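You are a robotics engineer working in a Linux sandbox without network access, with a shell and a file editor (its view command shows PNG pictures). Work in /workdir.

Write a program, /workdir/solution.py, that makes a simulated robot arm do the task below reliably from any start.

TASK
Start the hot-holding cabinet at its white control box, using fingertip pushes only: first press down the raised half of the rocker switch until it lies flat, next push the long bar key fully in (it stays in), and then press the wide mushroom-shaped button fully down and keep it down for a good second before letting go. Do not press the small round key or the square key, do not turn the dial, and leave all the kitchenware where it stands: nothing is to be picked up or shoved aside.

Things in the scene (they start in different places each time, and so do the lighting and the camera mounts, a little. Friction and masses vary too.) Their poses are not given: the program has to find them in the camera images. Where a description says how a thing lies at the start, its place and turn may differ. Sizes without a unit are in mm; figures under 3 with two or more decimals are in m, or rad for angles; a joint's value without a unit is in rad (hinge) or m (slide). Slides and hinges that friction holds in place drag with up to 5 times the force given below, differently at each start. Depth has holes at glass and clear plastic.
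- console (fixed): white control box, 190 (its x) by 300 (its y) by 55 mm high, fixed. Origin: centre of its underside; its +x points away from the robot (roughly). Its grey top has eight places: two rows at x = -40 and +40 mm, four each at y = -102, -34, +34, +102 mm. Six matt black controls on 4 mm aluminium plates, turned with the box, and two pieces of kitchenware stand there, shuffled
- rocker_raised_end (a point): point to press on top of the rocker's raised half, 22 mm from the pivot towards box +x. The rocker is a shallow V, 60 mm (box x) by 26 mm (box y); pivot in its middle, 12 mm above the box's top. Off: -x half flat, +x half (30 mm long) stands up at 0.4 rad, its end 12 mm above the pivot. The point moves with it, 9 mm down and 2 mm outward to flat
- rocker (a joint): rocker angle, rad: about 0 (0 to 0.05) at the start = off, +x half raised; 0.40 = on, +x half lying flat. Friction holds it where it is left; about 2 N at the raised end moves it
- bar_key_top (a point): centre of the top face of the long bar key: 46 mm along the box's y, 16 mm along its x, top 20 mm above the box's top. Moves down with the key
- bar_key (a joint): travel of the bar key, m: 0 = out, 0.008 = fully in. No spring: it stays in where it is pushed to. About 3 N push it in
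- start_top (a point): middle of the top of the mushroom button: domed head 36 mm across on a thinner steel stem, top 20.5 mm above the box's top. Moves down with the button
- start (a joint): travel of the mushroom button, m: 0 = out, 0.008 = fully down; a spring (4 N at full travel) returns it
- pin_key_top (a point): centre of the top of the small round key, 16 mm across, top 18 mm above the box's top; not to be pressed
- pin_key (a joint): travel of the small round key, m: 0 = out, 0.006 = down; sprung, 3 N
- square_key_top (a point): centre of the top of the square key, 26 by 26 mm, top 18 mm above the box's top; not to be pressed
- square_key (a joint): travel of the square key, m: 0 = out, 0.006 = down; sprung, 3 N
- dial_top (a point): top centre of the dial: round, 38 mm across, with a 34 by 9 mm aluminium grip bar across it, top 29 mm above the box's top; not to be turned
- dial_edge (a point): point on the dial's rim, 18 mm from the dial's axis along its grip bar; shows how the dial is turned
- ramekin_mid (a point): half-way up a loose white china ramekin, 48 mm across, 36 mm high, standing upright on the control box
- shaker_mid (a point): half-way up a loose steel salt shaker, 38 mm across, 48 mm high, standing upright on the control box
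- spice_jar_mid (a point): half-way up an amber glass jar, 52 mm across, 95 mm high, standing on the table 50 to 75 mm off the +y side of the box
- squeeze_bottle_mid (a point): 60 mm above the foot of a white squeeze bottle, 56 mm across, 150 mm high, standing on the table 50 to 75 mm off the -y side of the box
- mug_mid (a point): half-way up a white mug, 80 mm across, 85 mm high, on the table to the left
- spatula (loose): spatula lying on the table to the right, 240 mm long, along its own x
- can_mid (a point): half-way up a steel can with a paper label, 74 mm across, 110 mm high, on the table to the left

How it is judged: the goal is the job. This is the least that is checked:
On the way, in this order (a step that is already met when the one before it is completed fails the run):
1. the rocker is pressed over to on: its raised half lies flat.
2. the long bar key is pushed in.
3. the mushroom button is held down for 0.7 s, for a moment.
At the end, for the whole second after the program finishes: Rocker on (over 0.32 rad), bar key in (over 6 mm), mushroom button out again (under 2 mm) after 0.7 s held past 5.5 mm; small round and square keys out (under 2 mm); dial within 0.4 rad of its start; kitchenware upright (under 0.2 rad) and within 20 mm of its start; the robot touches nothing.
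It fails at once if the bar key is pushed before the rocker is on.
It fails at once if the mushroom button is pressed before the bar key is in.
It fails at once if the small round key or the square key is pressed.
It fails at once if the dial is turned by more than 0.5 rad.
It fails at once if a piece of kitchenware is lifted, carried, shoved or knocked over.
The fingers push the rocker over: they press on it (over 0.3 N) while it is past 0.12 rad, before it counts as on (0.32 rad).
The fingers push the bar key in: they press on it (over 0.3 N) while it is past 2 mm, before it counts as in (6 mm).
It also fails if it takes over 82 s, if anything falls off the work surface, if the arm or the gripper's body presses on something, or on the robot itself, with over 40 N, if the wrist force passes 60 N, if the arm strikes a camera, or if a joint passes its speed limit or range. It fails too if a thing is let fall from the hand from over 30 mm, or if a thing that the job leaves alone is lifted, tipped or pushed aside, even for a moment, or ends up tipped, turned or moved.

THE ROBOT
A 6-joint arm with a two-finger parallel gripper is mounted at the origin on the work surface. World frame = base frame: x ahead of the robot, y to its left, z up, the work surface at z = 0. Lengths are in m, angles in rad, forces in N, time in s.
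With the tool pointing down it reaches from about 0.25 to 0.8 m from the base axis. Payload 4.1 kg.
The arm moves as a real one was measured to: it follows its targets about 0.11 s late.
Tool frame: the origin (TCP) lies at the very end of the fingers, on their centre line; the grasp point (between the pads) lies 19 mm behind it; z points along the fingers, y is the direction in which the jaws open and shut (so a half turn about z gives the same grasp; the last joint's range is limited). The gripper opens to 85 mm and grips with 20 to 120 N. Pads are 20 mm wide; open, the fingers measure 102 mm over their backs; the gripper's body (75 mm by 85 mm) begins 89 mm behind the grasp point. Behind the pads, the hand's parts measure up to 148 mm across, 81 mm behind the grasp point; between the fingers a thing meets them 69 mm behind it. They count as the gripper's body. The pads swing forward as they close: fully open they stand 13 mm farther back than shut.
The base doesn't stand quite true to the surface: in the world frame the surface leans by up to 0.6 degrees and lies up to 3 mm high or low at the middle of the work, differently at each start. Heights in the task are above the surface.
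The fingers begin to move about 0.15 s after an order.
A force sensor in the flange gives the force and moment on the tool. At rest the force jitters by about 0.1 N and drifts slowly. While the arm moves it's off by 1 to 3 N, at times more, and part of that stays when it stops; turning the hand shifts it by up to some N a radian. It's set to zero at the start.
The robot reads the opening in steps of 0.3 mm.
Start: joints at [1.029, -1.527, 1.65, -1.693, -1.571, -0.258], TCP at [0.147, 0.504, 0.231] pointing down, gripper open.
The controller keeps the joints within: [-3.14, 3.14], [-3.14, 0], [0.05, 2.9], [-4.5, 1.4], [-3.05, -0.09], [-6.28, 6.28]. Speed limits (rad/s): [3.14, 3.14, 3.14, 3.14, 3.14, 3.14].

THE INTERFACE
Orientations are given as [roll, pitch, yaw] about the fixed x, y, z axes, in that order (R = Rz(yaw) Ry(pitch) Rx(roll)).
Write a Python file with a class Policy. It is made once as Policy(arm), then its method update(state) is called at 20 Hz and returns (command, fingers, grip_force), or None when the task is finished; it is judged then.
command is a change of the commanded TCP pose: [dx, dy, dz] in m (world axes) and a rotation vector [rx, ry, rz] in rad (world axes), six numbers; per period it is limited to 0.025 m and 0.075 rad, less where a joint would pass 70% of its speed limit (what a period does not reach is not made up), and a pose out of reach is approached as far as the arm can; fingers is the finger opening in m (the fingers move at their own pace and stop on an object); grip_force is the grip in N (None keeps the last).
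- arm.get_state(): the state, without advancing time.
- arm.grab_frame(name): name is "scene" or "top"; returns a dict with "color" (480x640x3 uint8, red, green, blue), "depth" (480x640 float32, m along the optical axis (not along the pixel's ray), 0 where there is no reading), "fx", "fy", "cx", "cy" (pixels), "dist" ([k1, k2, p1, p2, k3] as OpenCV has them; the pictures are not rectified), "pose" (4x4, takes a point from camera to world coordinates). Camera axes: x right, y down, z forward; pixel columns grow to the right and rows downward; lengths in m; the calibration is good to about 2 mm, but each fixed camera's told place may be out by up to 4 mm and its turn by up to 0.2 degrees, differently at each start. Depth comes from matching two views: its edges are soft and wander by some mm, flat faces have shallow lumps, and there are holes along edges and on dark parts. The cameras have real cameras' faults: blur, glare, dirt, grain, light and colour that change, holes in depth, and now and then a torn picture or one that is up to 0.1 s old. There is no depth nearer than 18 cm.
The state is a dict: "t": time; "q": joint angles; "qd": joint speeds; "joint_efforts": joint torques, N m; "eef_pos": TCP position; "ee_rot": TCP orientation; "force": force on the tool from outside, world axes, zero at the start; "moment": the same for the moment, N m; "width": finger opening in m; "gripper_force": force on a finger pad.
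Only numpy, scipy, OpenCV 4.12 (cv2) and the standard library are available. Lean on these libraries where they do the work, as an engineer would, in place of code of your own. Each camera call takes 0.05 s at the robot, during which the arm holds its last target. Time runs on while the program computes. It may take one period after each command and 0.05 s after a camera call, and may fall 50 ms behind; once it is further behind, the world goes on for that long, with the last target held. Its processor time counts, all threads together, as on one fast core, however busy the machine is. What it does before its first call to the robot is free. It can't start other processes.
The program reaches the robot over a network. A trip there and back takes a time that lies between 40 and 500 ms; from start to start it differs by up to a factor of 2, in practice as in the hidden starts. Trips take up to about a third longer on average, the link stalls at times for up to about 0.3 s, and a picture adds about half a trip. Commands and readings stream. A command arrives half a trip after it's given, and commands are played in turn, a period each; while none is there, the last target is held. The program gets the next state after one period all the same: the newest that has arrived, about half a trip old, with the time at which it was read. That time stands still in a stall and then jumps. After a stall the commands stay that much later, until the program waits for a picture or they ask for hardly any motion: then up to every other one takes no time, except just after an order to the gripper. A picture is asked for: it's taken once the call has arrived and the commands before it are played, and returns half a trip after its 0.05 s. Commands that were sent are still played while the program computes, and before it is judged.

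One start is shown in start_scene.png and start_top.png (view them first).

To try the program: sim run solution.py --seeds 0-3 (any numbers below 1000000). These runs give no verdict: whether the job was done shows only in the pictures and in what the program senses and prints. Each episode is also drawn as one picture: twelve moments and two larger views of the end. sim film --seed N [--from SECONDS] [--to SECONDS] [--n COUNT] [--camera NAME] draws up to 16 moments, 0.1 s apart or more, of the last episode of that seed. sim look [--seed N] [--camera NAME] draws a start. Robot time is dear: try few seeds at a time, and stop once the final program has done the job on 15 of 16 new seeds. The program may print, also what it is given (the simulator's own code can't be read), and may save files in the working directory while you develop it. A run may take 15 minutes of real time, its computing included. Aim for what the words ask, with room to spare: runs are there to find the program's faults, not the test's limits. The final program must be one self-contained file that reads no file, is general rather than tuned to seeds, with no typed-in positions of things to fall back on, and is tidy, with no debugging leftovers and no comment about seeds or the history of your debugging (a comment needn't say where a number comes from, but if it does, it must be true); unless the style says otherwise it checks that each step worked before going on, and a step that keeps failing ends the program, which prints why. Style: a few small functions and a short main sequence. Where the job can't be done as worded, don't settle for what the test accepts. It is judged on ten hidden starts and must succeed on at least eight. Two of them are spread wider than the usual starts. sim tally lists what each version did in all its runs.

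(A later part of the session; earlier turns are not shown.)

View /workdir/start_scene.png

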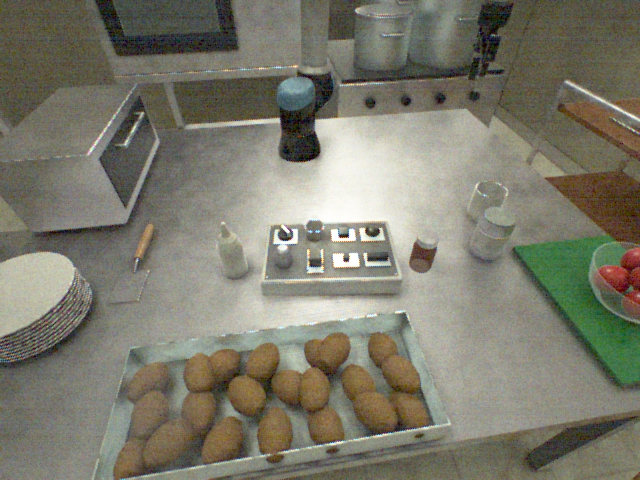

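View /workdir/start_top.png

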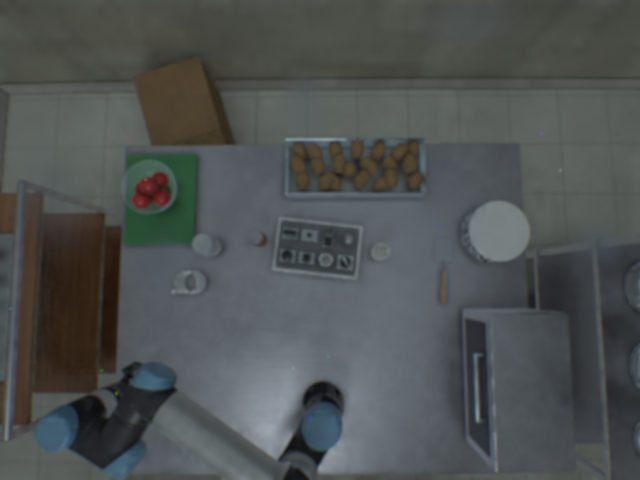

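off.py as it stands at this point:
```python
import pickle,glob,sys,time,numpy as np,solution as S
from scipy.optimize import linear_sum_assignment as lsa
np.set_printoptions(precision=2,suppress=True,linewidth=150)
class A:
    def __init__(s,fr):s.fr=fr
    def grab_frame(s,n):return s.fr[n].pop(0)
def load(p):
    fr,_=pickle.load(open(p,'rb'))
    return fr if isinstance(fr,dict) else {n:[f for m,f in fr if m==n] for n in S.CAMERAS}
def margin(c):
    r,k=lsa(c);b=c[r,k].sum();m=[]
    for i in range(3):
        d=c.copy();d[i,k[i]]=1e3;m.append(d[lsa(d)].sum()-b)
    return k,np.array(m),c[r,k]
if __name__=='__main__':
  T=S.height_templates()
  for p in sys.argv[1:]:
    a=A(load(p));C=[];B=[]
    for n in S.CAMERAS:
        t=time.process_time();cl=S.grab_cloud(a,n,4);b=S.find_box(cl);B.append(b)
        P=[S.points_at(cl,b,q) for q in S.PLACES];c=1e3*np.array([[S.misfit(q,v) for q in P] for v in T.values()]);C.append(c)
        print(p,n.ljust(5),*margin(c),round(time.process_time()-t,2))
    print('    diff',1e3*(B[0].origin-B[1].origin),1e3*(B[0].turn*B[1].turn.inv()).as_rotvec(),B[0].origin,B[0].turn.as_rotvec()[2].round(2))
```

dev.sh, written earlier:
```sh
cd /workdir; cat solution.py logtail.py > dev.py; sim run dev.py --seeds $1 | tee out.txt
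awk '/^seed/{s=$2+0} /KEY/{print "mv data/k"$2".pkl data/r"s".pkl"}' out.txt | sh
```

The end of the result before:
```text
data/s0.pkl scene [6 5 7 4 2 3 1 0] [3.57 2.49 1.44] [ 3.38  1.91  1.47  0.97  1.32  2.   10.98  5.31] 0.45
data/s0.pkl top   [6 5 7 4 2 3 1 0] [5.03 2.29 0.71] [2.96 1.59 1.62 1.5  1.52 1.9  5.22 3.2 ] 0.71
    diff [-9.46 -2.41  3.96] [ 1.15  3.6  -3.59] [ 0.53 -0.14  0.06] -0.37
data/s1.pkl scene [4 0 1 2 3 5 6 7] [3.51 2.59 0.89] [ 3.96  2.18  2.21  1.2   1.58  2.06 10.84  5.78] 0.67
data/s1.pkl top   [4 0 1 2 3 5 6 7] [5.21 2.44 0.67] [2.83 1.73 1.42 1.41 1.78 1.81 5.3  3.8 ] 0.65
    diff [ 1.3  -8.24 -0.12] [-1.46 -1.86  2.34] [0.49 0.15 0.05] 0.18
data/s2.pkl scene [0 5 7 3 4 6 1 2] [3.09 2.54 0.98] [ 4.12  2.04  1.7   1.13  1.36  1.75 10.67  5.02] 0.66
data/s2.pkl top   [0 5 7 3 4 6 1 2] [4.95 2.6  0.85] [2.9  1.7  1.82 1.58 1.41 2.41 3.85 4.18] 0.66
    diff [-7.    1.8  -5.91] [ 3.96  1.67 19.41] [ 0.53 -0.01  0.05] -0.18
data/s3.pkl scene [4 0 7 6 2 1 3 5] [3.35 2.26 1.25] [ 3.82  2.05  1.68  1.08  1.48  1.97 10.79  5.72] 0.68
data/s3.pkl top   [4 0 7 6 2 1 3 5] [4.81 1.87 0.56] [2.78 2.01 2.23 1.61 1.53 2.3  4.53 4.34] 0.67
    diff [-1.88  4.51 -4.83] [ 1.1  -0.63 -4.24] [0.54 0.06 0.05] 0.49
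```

```bash
cd /workdir; ls . data; sh dev.sh 0; cat > lg.py <<'E'
import pickle,sys,numpy as np
np.set_printoptions(precision=2,suppress=True,linewidth=150)
fr,L=pickle.load(open(f'data/r{sys.argv[1]}.pkl','rb'));c=L[0][0]['eef_pos'].copy();k=int(sys.argv[2])
for i,(s,d) in enumerate(L):
    if s['eef_pos'][2]<.095 and i%k==0:print(i,'%.2f'%s['t'],'cmd %.2f'%(1e3*c[2]),'z %.2f'%(1e3*s['eef_pos'][2]),1e3*(s['eef_pos']-c),s['force'],'%.1f'%(1e3*s['width']))
    if d is not None:c+=d[:3]
E
python3 lg.py 0 3
```

```text
.:
cap.py
data
dev.sh
logtail.py
off.py
p1.py
pics
solution.py
start_scene.png
start_top.png
v.png
v1.py
v_scene.png
v_top.png

data:
s0.pkl
s1.pkl
s2.pkl
s3.pkl
seed 0: ran (59.34 s, 0.43 s of it while the program computed)
  peaks (forces smoothed over 0.04 s; joint_speed as a share of its limit): {'wrist_N': 40.87, 'joint_speed': 0.26}
  printed:
    [ 0.53425077 -0.14114657  0.058641  ] {'rocker': array([0.04 , 0.034]), 'bar key': array([ 0.04 , -0.034]), 'mushroom button': array([0.04 , 0.102]), 'round key': array([ 0.04 , -0.102]), 'square key': array([-0.04 ,  0.034]), 'dial': array([-0.04 ,  0.102]), 'ramekin': array([-0.04 , -0.034]), 'shaker': array([-0.04 , -0.102])}
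    rocker [7.42463572e-03 3.23144565e-05 9.24401232e-03] [-17.42100407   0.67680923  33.64616605] 0.052157453929893995
    bar key [ 3.02714548e-04 -8.15002757e-05  8.93843989e-03] [-11.01179115  -1.09703788  35.17737389] 0.0727193996663117
    mushroom button [2.52792417e-04 2.83056279e-05 9.52392830e-03] [-7.582878   -5.16919567 25.68804787] -0.020988330395517316
    done
    KEY 84497224
seed 0 drawn, picture: /workdir/pics/film_5_0.png
1 run
141 10.41 cmd 92.61 z 93.48 [-0.09  0.03  0.87] [ 4.48 -7.4  -0.26] 0.0
144 10.56 cmd 92.61 z 92.63 [-0.02  0.01  0.02] [ 4.53 -7.19  0.06] 0.0
147 10.71 cmd 92.61 z 92.61 [-0. -0. -0.] [ 4.74 -7.37 -0.17] 0.0
150 10.85 cmd 92.61 z 92.61 [ 0. -0.  0.] [ 4.75 -7.25 -0.05] 0.0
153 11.00 cmd 92.36 z 92.61 [-0.07  0.02  0.25] [ 5.04 -7.24 -0.15] 0.0
156 11.16 cmd 91.98 z 92.61 [-0.17  0.06  0.63] [ 4.56 -7.35  0.11] 0.0
159 11.31 cmd 91.61 z 92.45 [-0.23  0.08  0.84] [ 4.39 -7.41 -0.24] 0.0
162 11.45 cmd 91.23 z 92.10 [-0.24  0.08  0.87] [ 4.35 -7.39 -0.29] 0.0
165 11.61 cmd 90.86 z 91.71 [-0.23  0.09  0.85] [ 4.35 -7.4  -0.06] 0.0
168 11.76 cmd 90.48 z 91.33 [-0.24  0.09  0.85] [ 4.67 -7.61  0.12] 0.0
171 11.90 cmd 90.11 z 90.97 [-0.24  0.09  0.87] [ 5.4  -7.72 -0.34] 0.0
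174 12.06 cmd 89.73 z 90.58 [-0.23  0.09  0.85] [ 5.37 -7.61 -0.4 ] 0.0
177 12.21 cmd 89.36 z 90.21 [-0.23  0.08  0.85] [ 4.87 -7.75 -0.13] 0.0
180 12.35 cmd 88.98 z 89.85 [-0.24  0.09  0.87] [ 4.82 -7.35 -0.04] 0.0
183 12.51 cmd 88.61 z 89.45 [-0.24  0.08  0.85] [ 5.11 -7.2  -0.08] 0.0
186 12.66 cmd 88.23 z 89.07 [-0.24  0.09  0.84] [ 5.39 -7.28  0.37] 0.0
189 12.81 cmd 87.85 z 88.71 [-0.23  0.09  0.86] [ 5.55 -6.68  0.03] 0.0
192 12.96 cmd 87.48 z 88.33 [-0.23  0.08  0.85] [ 5.37 -7.79  0.37] 0.0
195 13.10 cmd 87.10 z 87.98 [-0.23  0.09  0.87] [ 5.4  -7.56  0.  ] 0.0
198 13.26 cmd 86.73 z 87.58 [-0.23  0.08  0.85] [ 5.12 -8.04  0.04] 0.0
201 13.41 cmd 86.35 z 87.21 [-0.23  0.09  0.85] [ 4.3  -8.11  0.25] 0.0
204 13.56 cmd 85.98 z 86.83 [-0.24  0.08  0.85] [ 4.1  -7.82  0.34] 0.0
207 13.71 cmd 85.60 z 86.45 [-0.23  0.09  0.84] [ 4.52 -8.22  0.18] 0.0
210 13.86 cmd 85.23 z 86.08 [-0.23  0.09  0.85] [ 4.45 -8.03  0.22] 0.0
213 14.01 cmd 84.85 z 85.70 [-0.23  0.08  0.85] [ 4.21 -7.45  0.39] 0.0
216 14.15 cmd 84.48 z 85.35 [-0.24  0.09  0.87] [ 4.21 -7.16  0.27] 0.0
219 14.30 cmd 84.10 z 84.97 [-0.24  0.09  0.87] [ 4.3  -7.46  0.36] 0.0
222 14.46 cmd 83.72 z 84.58 [-0.23  0.08  0.85] [ 4.48 -8.12  0.18] 0.0
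225 14.61 cmd 83.35 z 84.20 [-0.23  0.08  0.85] [ 4.39 -8.21  0.22] 0.0
228 14.76 cmd 82.97 z 83.82 [-0.24  0.08  0.84] [ 4.55 -8.01 -0.33] 0.0
231 14.91 cmd 82.60 z 83.45 [-0.23  0.08  0.85] [ 4.54 -8.06 -0.16] 0.0
234 15.06 cmd 82.22 z 83.07 [-0.24  0.08  0.85] [ 4.51 -7.67  0.01] 0.0
237 15.20 cmd 81.85 z 82.71 [-0.24  0.09  0.87] [ 4.15 -8.39  0.4 ] 0.0
240 15.36 cmd 81.47 z 82.32 [-0.23  0.09  0.85] [ 4.54 -8.4   0.08] 0.0
243 15.51 cmd 81.10 z 81.95 [-0.23  0.08  0.85] [ 4.17 -8.41 -0.09] 0.0
246 15.66 cmd 80.72 z 81.57 [-0.23  0.09  0.85] [ 5.13 -8.23 -0.51] 0.0
249 15.81 cmd 80.35 z 81.19 [-0.23  0.09  0.85] [ 4.91 -8.21 -0.22] 0.0
252 15.95 cmd 79.97 z 80.84 [-0.24  0.09  0.87] [ 4.72 -7.3  -0.06] 0.0
255 16.11 cmd 79.59 z 80.44 [-0.24  0.08  0.85] [ 4.54 -7.54 -0.19] 0.0
258 16.26 cmd 79.22 z 80.07 [-0.23  0.08  0.85] [ 4.61 -7.43  0.21] 0.0
261 16.40 cmd 78.84 z 79.71 [-0.24  0.09  0.87] [ 3.96 -7.82  0.1 ] 0.0
264 16.56 cmd 78.47 z 79.35 [-0.24  0.09  0.88] [ 3.86 -7.34  1.56] -0.0
267 16.71 cmd 78.09 z 79.13 [-0.24  0.09  1.03] [ 2.77 -6.51  3.39] -0.0
270 16.85 cmd 77.72 z 78.80 [-0.24  0.09  1.09] [ 2.72 -6.62  3.35] -0.0
273 17.01 cmd 77.34 z 78.42 [-0.22  0.07  1.08] [ 3.2  -7.61  3.37] -0.0
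276 17.16 cmd 76.97 z 78.05 [-0.21  0.08  1.08] [ 2.94 -7.24  3.8 ] -0.0
279 17.31 cmd 76.59 z 77.68 [-0.2   0.07  1.09] [ 2.8  -7.4   3.42] -0.0
282 17.45 cmd 76.22 z 77.34 [-0.2   0.06  1.12] [ 2.84 -7.99  3.54] -0.0
285 17.61 cmd 75.84 z 76.94 [-0.19  0.07  1.1 ] [ 2.47 -7.65  2.83] -0.0
288 17.76 cmd 75.46 z 76.56 [-0.19  0.06  1.1 ] [ 2.28 -7.54  3.08] -0.0
291 17.90 cmd 75.09 z 76.21 [-0.2   0.07  1.12] [ 2.54 -7.11  2.96] -0.0
294 18.06 cmd 74.71 z 75.81 [-0.2   0.07  1.09] [ 3.14 -7.32  3.36] -0.0
297 18.20 cmd 74.34 z 75.45 [-0.21  0.07  1.11] [ 2.88 -7.26  3.18] -0.0
300 18.36 cmd 73.96 z 75.05 [-0.21  0.08  1.09] [ 2.83 -7.65  3.47] -0.0
303 18.51 cmd 73.59 z 74.67 [-0.22  0.08  1.08] [ 2.81 -7.57  3.94] -0.0
306 18.66 cmd 73.21 z 74.28 [-0.24  0.09  1.07] [ 2.81 -7.31  3.25] -0.0
309 18.81 cmd 72.84 z 73.89 [-0.26  0.09  1.05] [ 2.53 -7.07  3.66] -0.0
312 18.95 cmd 72.46 z 73.52 [-0.29  0.11  1.06] [ 2.72 -7.49  3.24] -0.0
315 19.11 cmd 72.09 z 73.10 [-0.31  0.12  1.02] [ 2.66 -7.51  3.68] -0.0
318 19.25 cmd 71.71 z 72.74 [-0.34  0.13  1.03] [ 2.17 -6.72  3.56] -0.0
321 19.41 cmd 71.34 z 72.31 [-0.37  0.14  0.98] [ 1.44 -6.87  3.24] -0.0
324 19.55 cmd 70.96 z 71.94 [-0.41  0.16  0.98] [ 1.54 -6.55  3.2 ] -0.0
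327 19.71 cmd 70.58 z 71.53 [-0.44  0.17  0.94] [ 1.36 -6.26  4.11] -0.0
330 19.86 cmd 70.21 z 71.16 [-0.42  0.17  0.95] [ 1.31 -6.37  4.06] -0.0
333 20.00 cmd 69.83 z 70.82 [-0.41  0.17  0.99] [ 1.43 -6.17  4.19] -0.0
336 20.16 cmd 69.46 z 70.39 [-0.45  0.19  0.94] [ 1.16 -5.84  4.05] -0.0
339 20.31 cmd 69.08 z 70.05 [-0.41  0.17  0.97] [ 1.01 -6.04  3.98] -0.0
342 20.46 cmd 68.71 z 69.66 [-0.43  0.18  0.95] [ 1.47 -6.59  3.82] -0.0
345 20.61 cmd 68.33 z 69.30 [-0.42  0.17  0.97] [ 1.74 -6.44  3.98] -0.0
348 20.76 cmd 67.96 z 68.91 [-0.45  0.19  0.95] [ 1.66 -6.4   4.15] -0.0
351 20.91 cmd 67.58 z 68.56 [-0.43  0.18  0.98] [ 0.91 -6.24  4.09] -0.0
354 21.06 cmd 67.21 z 68.26 [-0.46  0.19  1.06] [-1.33 -5.59  8.09] -0.0
357 21.21 cmd 66.83 z 68.17 [-0.51  0.21  1.34] [-4.67 -4.36 13.19] -0.0
360 21.36 cmd 66.45 z 68.09 [-0.55  0.23  1.63] [-7.73 -3.1  18.66] -0.0
363 21.50 cmd 66.08 z 68.00 [-0.6   0.24  1.92] [-10.84  -1.92  23.2 ] 0.0
366 21.66 cmd 66.08 z 67.90 [-0.54  0.23  1.82] [-14.15  -0.7   28.37] 0.0
369 21.81 cmd 66.08 z 67.83 [-0.49  0.2   1.75] [-17.01   0.29  33.09] 0.0
372 21.96 cmd 66.08 z 67.82 [-0.48  0.21  1.74] [-17.1    0.62  33.49] 0.0
375 22.11 cmd 66.08 z 67.82 [-0.47  0.2   1.75] [-17.29   0.45  33.41] 0.0
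378 22.26 cmd 66.08 z 67.82 [-0.47  0.2   1.75] [-17.23   0.5   33.42] 0.0
381 22.41 cmd 66.08 z 67.82 [-0.47  0.2   1.75] [-17.12   0.53  33.53] 0.0
384 22.56 cmd 66.08 z 67.82 [-0.47  0.21  1.75] [-17.27   0.26  33.56] 0.0
387 22.70 cmd 66.08 z 67.82 [-0.47  0.2   1.75] [-17.41   0.59  33.38] 0.0
390 22.85 cmd 66.08 z 67.82 [-0.47  0.2   1.75] [-17.23   0.6   33.5 ] 0.0
393 23.01 cmd 66.08 z 67.82 [-0.47  0.2   1.75] [-17.42   0.68  33.65] 0.0
396 23.15 cmd 69.30 z 67.82 [-0.47  0.2  -1.47] [-17.29   0.54  33.4 ] 0.0
399 23.30 cmd 78.32 z 67.84 [ -0.48   0.2  -10.47] [-16.94   0.47  32.82] 0.0
402 23.45 cmd 91.35 z 68.75 [ -0.21   0.14 -22.6 ] [ 4.64 -7.3  -0.45] 0.0
405 23.61 cmd 105.81 z 75.89 [ -0.07   0.03 -29.92] [ 4.54 -8.36 -1.66] 0.0
408 23.76 cmd 118.84 z 87.93 [ -0.02   0.01 -30.91] [ 4.94 -7.39 -0.43] 0.0
474 28.23 cmd 86.27 z 94.86 [-0.03 -0.04  8.6 ] [ 4.58 -7.98 -0.65] 0.0
477 28.39 cmd 86.27 z 87.52 [-0.08  0.03  1.26] [ 5.33 -7.64 -0.33] 0.0
480 28.54 cmd 86.27 z 86.31 [-0.03  0.02  0.04] [ 5.55 -8.07 -0.13] 0.0
483 28.69 cmd 86.27 z 86.27 [-0.  0.  0.] [ 5.27 -7.88  0.05] 0.0
486 28.84 cmd 86.27 z 86.27 [-0.  0. -0.] [ 5.53 -7.43 -0.05] 0.0
489 28.99 cmd 86.02 z 86.27 [ 0.   -0.    0.26] [ 5.48 -7.88  0.14] 0.0
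492 29.13 cmd 85.64 z 86.27 [ 0.   -0.    0.62] [ 5.14 -7.88  0.15] 0.0
495 29.29 cmd 85.27 z 86.16 [ 0.01 -0.01  0.89] [ 5.54 -8.06 -0.23] 0.0
498 29.43 cmd 84.89 z 85.82 [ 0.   -0.01  0.93] [ 5.25 -7.89  0.05] 0.0
501 29.59 cmd 84.52 z 85.43 [ 0.   -0.    0.91] [ 4.6  -7.63 -0.15] 0.0
504 29.73 cmd 84.14 z 85.07 [-0.   -0.    0.93] [ 5.27 -7.62 -0.16] 0.0
507 29.88 cmd 83.77 z 84.70 [-0.   -0.01  0.93] [ 4.91 -7.33 -0.13] 0.0
510 30.04 cmd 83.39 z 84.30 [-0.   -0.    0.91] [ 4.9  -7.8   0.11] 0.0
513 30.15 cmd 83.02 z 84.03 [-0.   -0.    1.02] [ 4.94 -7.71  0.36] 0.0
516 30.34 cmd 82.64 z 83.55 [ 0.   -0.01  0.91] [ 5.34 -7.53  0.21] 0.0
519 30.49 cmd 82.27 z 83.29 [-0.   -0.    1.03] [ 5.56 -7.47  0.41] 0.0
522 30.64 cmd 81.89 z 83.04 [ 0.   -0.    1.15] [ 5.37 -7.61  0.19] 0.0
525 30.78 cmd 81.52 z 82.70 [ 0.   -0.01  1.18] [ 5.44 -7.33  0.77] 0.0
528 30.93 cmd 81.14 z 82.32 [-0.   -0.01  1.18] [ 5.04 -7.73  0.77] 0.0
531 31.09 cmd 80.77 z 81.93 [ 0.   -0.01  1.16] [ 5.08 -7.98  0.35] 0.0
534 31.24 cmd 80.39 z 81.55 [ 0.   -0.    1.16] [ 5.39 -7.71  0.2 ] 0.0
537 31.39 cmd 80.02 z 81.18 [ 0.   -0.01  1.16] [ 5.23 -7.84  0.47] 0.0
540 31.53 cmd 79.64 z 80.82 [-0.    0.    1.18] [ 5.25 -7.79  0.43] 0.0
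543 31.69 cmd 79.27 z 80.43 [-0.   -0.    1.16] [ 5.09 -7.58  0.17] 0.0
546 31.84 cmd 78.89 z 80.05 [-0.   -0.01  1.16] [ 4.95 -7.82  0.48] 0.0
549 31.98 cmd 78.52 z 79.70 [-0.   -0.01  1.18] [ 5.39 -7.84  0.43] 0.0
552 32.13 cmd 78.14 z 79.33 [ 0.   -0.01  1.18] [ 5.22 -7.84  0.56] 0.0
555 32.28 cmd 77.77 z 78.95 [ 0.   -0.01  1.19] [ 5.29 -7.75  0.56] 0.0
558 32.43 cmd 77.39 z 78.57 [-0.   -0.01  1.18] [ 5.06 -7.69  0.13] 0.0
561 32.58 cmd 77.02 z 78.19 [-0.   -0.01  1.18] [ 5.06 -7.75  0.19] 0.0
564 32.73 cmd 76.64 z 77.82 [ 0.   -0.    1.18] [ 4.79 -8.04  0.6 ] 0.0
567 32.89 cmd 76.27 z 77.43 [ 0.   -0.01  1.16] [ 4.12 -8.02  1.01] 0.0
570 33.04 cmd 75.89 z 77.05 [-0.   -0.01  1.16] [ 4.28 -7.9   0.79] 0.0
573 33.19 cmd 75.52 z 76.67 [-0.   -0.01  1.16] [ 4.87 -7.74  1.14] 0.0
576 33.34 cmd 75.14 z 76.30 [-0.   -0.    1.16] [ 5.   -7.73  0.81] 0.0
579 33.48 cmd 74.77 z 76.04 [ 0.01 -0.03  1.28] [ 3.77 -6.89  3.27] -0.0
582 33.64 cmd 74.39 z 75.71 [ 0.02 -0.04  1.32] [ 3.87 -7.07  2.77] -0.0
585 33.79 cmd 74.02 z 75.33 [ 0.02 -0.03  1.32] [ 3.71 -7.2   3.07] -0.0
588 33.94 cmd 73.64 z 74.97 [ 0.03 -0.03  1.32] [ 3.54 -7.43  3.01] -0.0
591 34.09 cmd 73.27 z 74.59 [ 0.02 -0.03  1.32] [ 3.87 -7.33  2.99] -0.0
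594 34.24 cmd 72.89 z 74.21 [ 0.02 -0.04  1.32] [ 3.79 -7.45  3.07] -0.0
597 34.38 cmd 72.52 z 73.86 [ 0.02 -0.04  1.34] [ 4.04 -7.75  3.02] -0.0
600 34.54 cmd 72.14 z 73.46 [ 0.02 -0.03  1.32] [ 3.8  -7.26  3.48] -0.0
603 34.69 cmd 71.77 z 73.09 [ 0.02 -0.04  1.32] [ 3.8  -7.29  3.73] -0.0
606 34.84 cmd 71.39 z 72.71 [ 0.02 -0.04  1.32] [ 3.84 -7.46  3.26] -0.0
609 34.99 cmd 71.02 z 72.34 [ 0.02 -0.03  1.32] [ 4.23 -7.22  2.82] -0.0
612 35.14 cmd 70.64 z 71.96 [ 0.02 -0.03  1.32] [ 4.29 -7.18  2.45] -0.0
615 35.29 cmd 70.27 z 71.58 [ 0.02 -0.04  1.32] [ 3.59 -7.38  2.66] -0.0
618 35.44 cmd 69.89 z 71.21 [ 0.02 -0.04  1.32] [ 3.65 -7.79  2.45] -0.0
621 35.58 cmd 69.52 z 70.86 [ 0.02 -0.04  1.34] [ 3.78 -8.09  2.9 ] -0.0
624 35.73 cmd 69.14 z 70.48 [ 0.02 -0.04  1.34] [ 3.69 -7.76  3.11] -0.0
627 35.88 cmd 68.77 z 70.11 [ 0.02 -0.04  1.34] [ 2.96 -8.1   2.95] -0.0
630 36.04 cmd 68.39 z 69.71 [ 0.03 -0.04  1.32] [ 3.44 -7.8   3.59] -0.0
633 36.19 cmd 68.02 z 69.34 [ 0.03 -0.04  1.33] [ 3.91 -7.45  3.61] -0.0
636 36.33 cmd 67.64 z 68.98 [ 0.02 -0.04  1.34] [ 3.82 -7.31  3.02] -0.0
639 36.49 cmd 67.27 z 68.59 [ 0.02 -0.04  1.32] [ 3.28 -7.39  2.67] -0.0
642 36.64 cmd 66.89 z 68.22 [ 0.03 -0.04  1.32] [ 3.53 -7.4   2.67] -0.0
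645 36.79 cmd 66.52 z 67.97 [ 0.05 -0.06  1.45] [ 1.75 -6.34  6.88] -0.0
648 36.94 cmd 66.14 z 67.85 [ 0.08 -0.09  1.71] [ 0.22 -5.38 11.25] 0.0
651 37.08 cmd 65.77 z 67.74 [ 0.1  -0.11  1.97] [-2.15 -4.72 15.05] 0.0
654 37.24 cmd 65.39 z 67.62 [ 0.14 -0.13  2.22] [-4.09 -3.98 19.77] 0.0
657 37.39 cmd 65.14 z 67.50 [ 0.17 -0.15  2.36] [-6.   -3.47 24.01] 0.0
660 37.53 cmd 65.14 z 67.39 [ 0.2  -0.16  2.25] [-7.5  -2.38 28.47] 0.0
663 37.69 cmd 65.14 z 67.27 [ 0.23 -0.19  2.12] [-9.84 -1.58 32.85] 0.0
666 37.84 cmd 65.14 z 67.21 [ 0.25 -0.2   2.06] [-10.72  -1.02  35.36] 0.0
669 37.98 cmd 65.14 z 67.20 [ 0.26 -0.19  2.06] [-10.93  -1.27  35.23] 0.0
672 38.14 cmd 65.14 z 67.20 [ 0.25 -0.2   2.06] [-11.13  -1.12  35.18] 0.0
675 38.28 cmd 65.14 z 67.20 [ 0.25 -0.2   2.06] [-10.79  -1.05  35.  ] 0.0
678 38.44 cmd 65.14 z 67.20 [ 0.26 -0.19  2.06] [-10.8   -1.01  35.29] 0.0
681 38.58 cmd 65.14 z 67.20 [ 0.26 -0.19  2.06] [-10.96  -1.07  35.34] 0.0
684 38.73 cmd 65.14 z 67.20 [ 0.25 -0.2   2.06] [-11.    -0.96  35.3 ] 0.0
687 38.88 cmd 65.50 z 67.20 [ 0.26 -0.19  1.7 ] [-10.97  -1.25  35.18] 0.0
690 39.04 cmd 70.79 z 67.20 [ 0.26 -0.19 -3.59] [-10.83  -0.88  34.95] 0.0
693 39.19 cmd 81.39 z 67.26 [  0.22  -0.18 -14.13] [-9.46 -1.64 31.45] 0.0
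696 39.33 cmd 95.21 z 68.56 [  0.     0.01 -26.65] [ 4.57 -7.08 -0.25] 0.0
699 39.49 cmd 109.52 z 76.71 [ -0.06   0.04 -32.8 ] [ 4.4  -7.39 -0.97] 0.0
702 39.64 cmd 121.47 z 89.29 [ -0.01   0.   -32.18] [ 5.19 -6.95 -0.5 ] 0.0
780 44.74 cmd 87.62 z 91.00 [-0.08 -0.    3.38] [ 3.91 -8.22 -1.15] 0.0
783 44.90 cmd 87.62 z 87.79 [-0.07  0.02  0.17] [ 4.98 -7.92  0.31] 0.0
786 45.05 cmd 87.62 z 87.62 [-0.01  0.    0.  ] [ 5.38 -8.13 -0.11] 0.0
789 45.20 cmd 87.62 z 87.62 [-0.  0.  0.] [ 5.38 -8.32 -0.21] 0.0
792 45.34 cmd 87.37 z 87.62 [-0.    0.    0.25] [ 5.07 -8.15 -0.1 ] 0.0
795 45.49 cmd 86.99 z 87.62 [-0.   -0.    0.63] [ 5.5  -8.32  0.  ] 0.0
798 45.65 cmd 86.62 z 87.52 [ 0.   -0.01  0.9 ] [ 5.09 -7.97 -0.39] 0.0
801 45.80 cmd 86.24 z 87.17 [-0.   -0.    0.93] [ 4.79 -8.26  0.22] 0.0
804 45.95 cmd 85.87 z 86.80 [-0.   -0.    0.93] [ 5.01 -7.71 -0.05] 0.0
807 46.09 cmd 85.49 z 86.44 [-0.   -0.01  0.95] [ 4.97 -7.84  0.37] 0.0
810 46.25 cmd 85.12 z 86.05 [-0.   -0.    0.93] [ 4.88 -7.64  0.05] 0.0
813 46.40 cmd 84.74 z 85.67 [-0.   -0.    0.93] [ 4.67 -7.78  0.12] 0.0
816 46.55 cmd 84.37 z 85.30 [ 0.   -0.01  0.94] [ 4.77 -7.97  0.25] 0.0
819 46.70 cmd 83.99 z 84.92 [-0.   -0.01  0.93] [ 4.88 -7.87  0.17] 0.0
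822 46.85 cmd 83.62 z 84.55 [-0.   -0.    0.93] [ 5.17 -8.07  0.18] 0.0
825 47.00 cmd 83.24 z 84.17 [-0.01 -0.    0.93] [ 4.96 -7.61  0.24] 0.0
828 47.15 cmd 82.87 z 83.80 [-0.   -0.    0.94] [ 5.01 -7.43  0.35] 0.0
831 47.29 cmd 82.49 z 83.44 [-0.   -0.    0.95] [ 4.67 -7.52  0.4 ] 0.0
834 47.44 cmd 82.12 z 83.07 [-0.   -0.01  0.95] [ 4.85 -7.48  0.45] 0.0
837 47.60 cmd 81.74 z 82.67 [-0.01  0.    0.93] [ 4.87 -7.63  0.04] 0.0
840 47.75 cmd 81.37 z 82.30 [-0.   -0.    0.93] [ 4.5  -7.79  0.21] 0.0
843 47.89 cmd 80.99 z 81.94 [-0.   -0.    0.95] [ 5.31 -7.84  0.45] 0.0
846 48.04 cmd 80.62 z 81.57 [-0.01 -0.01  0.96] [ 5.3 -8.   0.5] 0.0
849 48.19 cmd 80.24 z 81.19 [-0.   -0.    0.95] [ 4.91 -8.03  0.09] 0.0
852 48.34 cmd 79.87 z 80.82 [-0.   -0.01  0.95] [ 4.78 -8.04  0.16] 0.0
855 48.50 cmd 79.49 z 80.43 [-0.   -0.    0.94] [ 4.81 -8.26  0.53] 0.0
858 48.65 cmd 79.12 z 80.05 [-0.   -0.    0.93] [ 4.92 -7.83  0.35] 0.0
861 48.80 cmd 78.74 z 79.67 [-0.   -0.01  0.93] [ 5.13 -7.53  0.48] 0.0
864 48.95 cmd 78.37 z 79.30 [-0.   -0.    0.93] [ 5.52 -7.3   0.36] 0.0
867 49.09 cmd 77.99 z 78.95 [-0.   -0.    0.96] [ 4.82 -7.59  0.74] 0.0
870 49.24 cmd 77.62 z 78.57 [-0.   -0.01  0.95] [ 4.98 -7.32  0.89] 0.0
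873 49.40 cmd 77.24 z 78.18 [-0.   -0.    0.94] [ 4.95 -7.68  0.73] 0.0
876 49.55 cmd 76.87 z 77.80 [-0.   -0.    0.94] [ 4.94 -7.54  0.11] 0.0
879 49.70 cmd 76.49 z 77.42 [-0.01 -0.    0.93] [ 5.18 -7.85  0.27] 0.0
882 49.84 cmd 76.12 z 77.13 [ 0.01 -0.01  1.01] [ 4.57 -7.74  1.18] 0.0
885 49.99 cmd 75.74 z 76.77 [ 0.01 -0.01  1.03] [ 4.66 -7.91  1.65] 0.0
888 50.15 cmd 75.37 z 76.38 [ 0.01 -0.01  1.01] [ 4.67 -7.91  1.55] 0.0
891 50.30 cmd 74.99 z 76.02 [ 0.02 -0.02  1.02] [ 4.72 -7.81  1.44] 0.0
894 50.45 cmd 74.62 z 75.65 [ 0.02 -0.02  1.03] [ 4.81 -7.68  1.57] 0.0
897 50.60 cmd 74.24 z 75.28 [ 0.02 -0.01  1.04] [ 4.45 -7.62  1.82] 0.0
900 50.73 cmd 73.87 z 74.96 [ 0.01 -0.02  1.09] [ 4.07 -7.72  1.91] 0.0
903 50.90 cmd 73.49 z 74.55 [ 0.02 -0.02  1.06] [ 4.   -7.84  1.72] 0.0
906 51.05 cmd 73.12 z 74.28 [ 0.02 -0.02  1.16] [ 3.93 -7.78  2.38] 0.0
909 51.19 cmd 72.74 z 74.01 [ 0.02 -0.02  1.27] [ 3.64 -7.72  2.19] 0.0
912 51.35 cmd 72.37 z 73.63 [ 0.03 -0.02  1.27] [ 3.81 -7.48  1.96] 0.0
915 51.50 cmd 71.99 z 73.27 [ 0.03 -0.02  1.28] [ 3.83 -7.22  2.3 ] 0.0
918 51.65 cmd 71.62 z 72.90 [ 0.03 -0.03  1.28] [ 4.03 -7.31  2.77] 0.0
921 51.80 cmd 71.24 z 72.53 [ 0.03 -0.02  1.29] [ 4.12 -7.82  2.67] 0.0
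924 51.94 cmd 70.87 z 72.19 [ 0.03 -0.02  1.32] [ 3.47 -7.96  2.31] 0.0
927 52.10 cmd 70.49 z 71.80 [ 0.03 -0.03  1.31] [ 3.66 -7.96  2.31] 0.0
930 52.24 cmd 70.12 z 71.46 [ 0.04 -0.02  1.34] [ 3.07 -7.96  2.05] 0.0
933 52.40 cmd 69.74 z 71.07 [ 0.04 -0.03  1.33] [ 3.06 -8.1   2.25] 0.0
936 52.55 cmd 69.37 z 70.70 [ 0.04 -0.03  1.34] [ 3.32 -8.05  2.71] 0.0
939 52.70 cmd 68.99 z 70.34 [ 0.04 -0.03  1.35] [ 3.2  -8.13  2.62] 0.0
942 52.85 cmd 68.62 z 69.96 [ 0.04 -0.03  1.35] [ 3.89 -8.03  2.89] 0.0
945 53.00 cmd 68.24 z 69.60 [ 0.04 -0.04  1.36] [ 3.5  -7.64  3.51] 0.0
948 53.14 cmd 67.87 z 69.26 [ 0.04 -0.03  1.39] [ 3.41 -7.3   4.  ] 0.0
951 53.30 cmd 67.49 z 69.09 [ 0.08 -0.04  1.6 ] [ 1.22 -7.02  8.99] 0.0
954 53.45 cmd 67.12 z 68.98 [ 0.13 -0.05  1.87] [-0.97 -6.39 13.53] 0.0
957 53.59 cmd 66.99 z 68.88 [ 0.16 -0.06  1.89] [-2.95 -5.96 16.97] 0.0
960 53.74 cmd 66.99 z 68.76 [ 0.19 -0.07  1.77] [-5.2  -5.81 21.07] 0.0
963 53.89 cmd 66.99 z 68.66 [ 0.24 -0.08  1.67] [-7.08 -5.4  25.26] 0.0
966 54.05 cmd 66.99 z 68.64 [ 0.24 -0.08  1.65] [-7.56 -5.37 25.55] 0.0
969 54.20 cmd 66.99 z 68.64 [ 0.24 -0.08  1.65] [-7.41 -5.35 25.71] 0.0
972 54.34 cmd 66.99 z 68.64 [ 0.24 -0.07  1.65] [-7.75 -5.56 25.68] 0.0
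975 54.50 cmd 66.99 z 68.65 [ 0.25 -0.07  1.66] [-7.33 -5.07 25.47] 0.0
978 54.64 cmd 66.99 z 68.65 [ 0.25 -0.07  1.66] [-7.44 -5.26 25.83] 0.0
981 54.79 cmd 66.99 z 68.64 [ 0.24 -0.07  1.65] [-7.47 -5.43 25.53] 0.0
984 54.95 cmd 66.99 z 68.64 [ 0.24 -0.08  1.65] [-7.73 -5.37 25.73] 0.0
987 55.10 cmd 68.44 z 68.64 [ 0.24 -0.07  0.2 ] [-7.63 -5.31 25.35] 0.0
990 55.24 cmd 75.67 z 68.64 [ 0.24 -0.07 -7.03] [-7.59 -5.02 25.68] 0.0
993 55.39 cmd 87.62 z 68.99 [  0.12  -0.04 -18.62] [-2.21 -6.29 13.02] 0.0
996 55.55 cmd 101.92 z 73.48 [ -0.01  -0.03 -28.44] [ 4.26 -7.71  1.33] 0.0
999 55.70 cmd 115.74 z 83.79 [ -0.04   0.01 -31.95] [ 4.51 -8.47 -1.22] 0.0
```

View /workdir/pics/film_5_0.png

```bash
cd /workdir; cat > prof.py <<'E'
import off,sys,numpy as np,solution as S
T=S.height_templates()
a=off.A(off.load('data/r0.pkl'));views,pl=S.survey(a,T)
b=off.A(off.load('data/r0.pkl'))
for n in (4,3,3,3):
    cl=S.grab_cloud(b,'scene',n)
    for k in ('rocker','bar key','mushroom button'):
        p=S.points_at(cl,views['scene'],pl[k]);p=p[abs(p[:,1])<.008]
        print(k[:6],np.array([np.median(p[abs(p[:,0]-x)<.0025,2])*1e3 for x in np.arange(-.028,.029,.004)]).round(1))
    print()
E
python3 prof.py 2>/dev/null
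cat > alt.py <<'E'
import off,numpy as np,solution as S
from scipy import ndimage
T=S.height_templates()
for s in range(4):
  a=off.A(off.load(f'data/s{s}.pkl'))
  for n in S.CAMERAS:
    cl=S.grab_cloud(a,n,4);b=S.find_box(cl);P=[S.points_at(cl,b,q) for q in S.PLACES]
    c=1e3*np.array([[S.misfit(q,v) for q in P] for v in T.values()]);k=off.margin(c)[0]
    print(s,n,'col',c[:,k[2]],'row',c[2,k])
    p=P[k[5]];r=np.hypot(*p[:,:2].T);print('  dial',np.percentile(p[r<.015,2],[10,30,50,90,97])*1e3)
E
python3 alt.py
```

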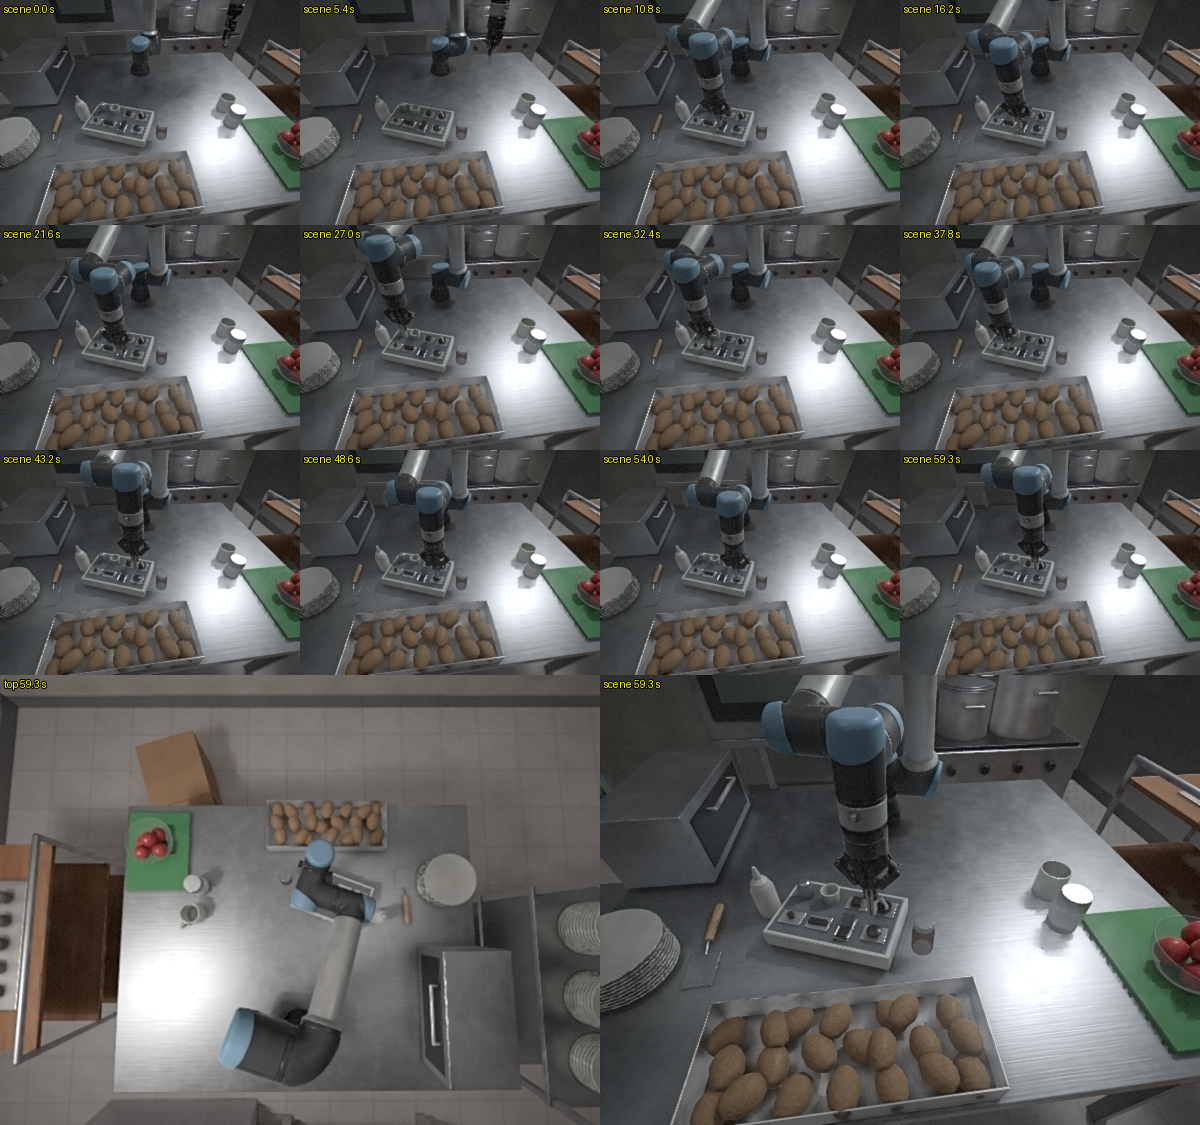

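```text
rocker [ 9.  11.9 12.2 12.2 12.1 12.4 11.8 11.8 12.7 13.2 15.2 17.2 18.4  7.4 15.5]
bar ke [-0.1  0.6  4.   6.4  nan 15.1 18.4 19.  19.2 13.3  4.8  3.4  2.2 -0.5 -1. ]
mushro [ 0.8  6.7  9.4 15.8 16.  19.3 20.1 20.1 20.  19.6 18.5 12.2  3.8  1.3 -0.5]

rocker [ 19.2  21.3  20.6  19.2  17.8  16.2  14.7  13.6  13.1  53.9  56.2  83.7 439.2  96.5 106. ]
bar ke [  0.2   0.1   5.1   8.7 420.4 224.4 377.   20.6  19.6  15.7   5.9   2.8   1.9  -0.2  -0.8]
mushro [ 1.6  5.7  8.3 14.7 15.6 18.1 19.8 20.1 20.3 20.1 19.2 10.7  3.5  1.2  0.1]

rocker [19.4 20.7 20.5 19.  16.9 15.5 14.3 12.  11.6 11.6 11.6 11.6 10.7 10.8 10.8]
bar ke [  0.6  31.8  88.  157.5 120.9 118.5 106.3  92.6  74.2 125.2 153.1 192.8 198.  438.3 437.1]
mushro [ 1.6  4.8  9.  13.2 15.5 18.7 19.9 19.8 19.4 19.5 18.7 12.9  4.1  1.4 -0.3]

rocker [18.7 21.4 21.  19.4 17.5 16.5 14.8 13.1 11.7 11.6 11.1 11.1 10.9 10.8 10.2]
bar ke [ 0.   0.3  2.1  4.2  5.7  8.6 10.9 11.5 11.5  9.4  4.3  3.   1.8 -0.2 -0.8]
mushro [  2.  440.1 440.1 440.4 440.5 440.3 440.3 163.  143.1 139.  140.7 183.  190.2   3.4 438.9]

0 scene col [4.81 3.04 1.47 3.55 2.25 2.18 8.39 9.77] row [ 5.3   2.85  1.47  3.25  2.05  2.73  9.62 11.3 ]
  dial [14.8  15.58 19.37 27.99 28.34]
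0 top col [4.64 2.92 1.62 3.47 2.04 2.32 9.26 9.4 ] row [4.96 3.03 1.62 3.8  2.39 1.9  7.01 9.21]
  dial [13.12 15.12 17.87 25.75 27.08]
1 scene col [ 5.58  3.6   2.21  4.19  3.    2.77  8.48 11.41] row [ 5.15  3.39  2.21  3.84  2.22  2.39  9.54 11.97]
  dial [13.69 14.45 17.5  27.12 28.08]
1 top col [4.48 3.13 1.42 3.66 2.2  1.99 9.07 8.78] row [5.11 3.38 1.42 4.11 2.7  1.91 7.44 7.99]
  dial [13.22 15.87 19.21 26.96 27.97]
2 scene col [ 4.67  3.15  1.7   3.26  1.98  2.52  8.25 10.66] row [ 4.96  3.35  1.7   3.5   2.07  2.35  8.83 10.34]
  dial [14.27 15.67 20.43 27.18 27.9 ]
2 top col [4.69 2.89 1.82 3.07 1.83 2.65 9.17 9.69] row [5.03 3.26 1.82 4.28 2.55 2.44 7.63 6.92]
  dial [12.3  14.48 17.68 24.73 26.01]
3 scene col [ 5.03  2.95  1.68  3.42  2.25  2.36  7.93 10.32] row [ 5.27  3.06  1.68  3.58  2.3   2.53  9.   11.65]
  dial [13.86 14.69 16.22 27.14 28.23]
3 top col [ 4.78  2.91  2.23  3.31  2.2   2.91  8.89 10.17] row [5.05 3.28 2.23 4.32 2.12 2.27 8.46 8.08]
  dial [11.72 13.94 16.91 25.8  26.53]
```

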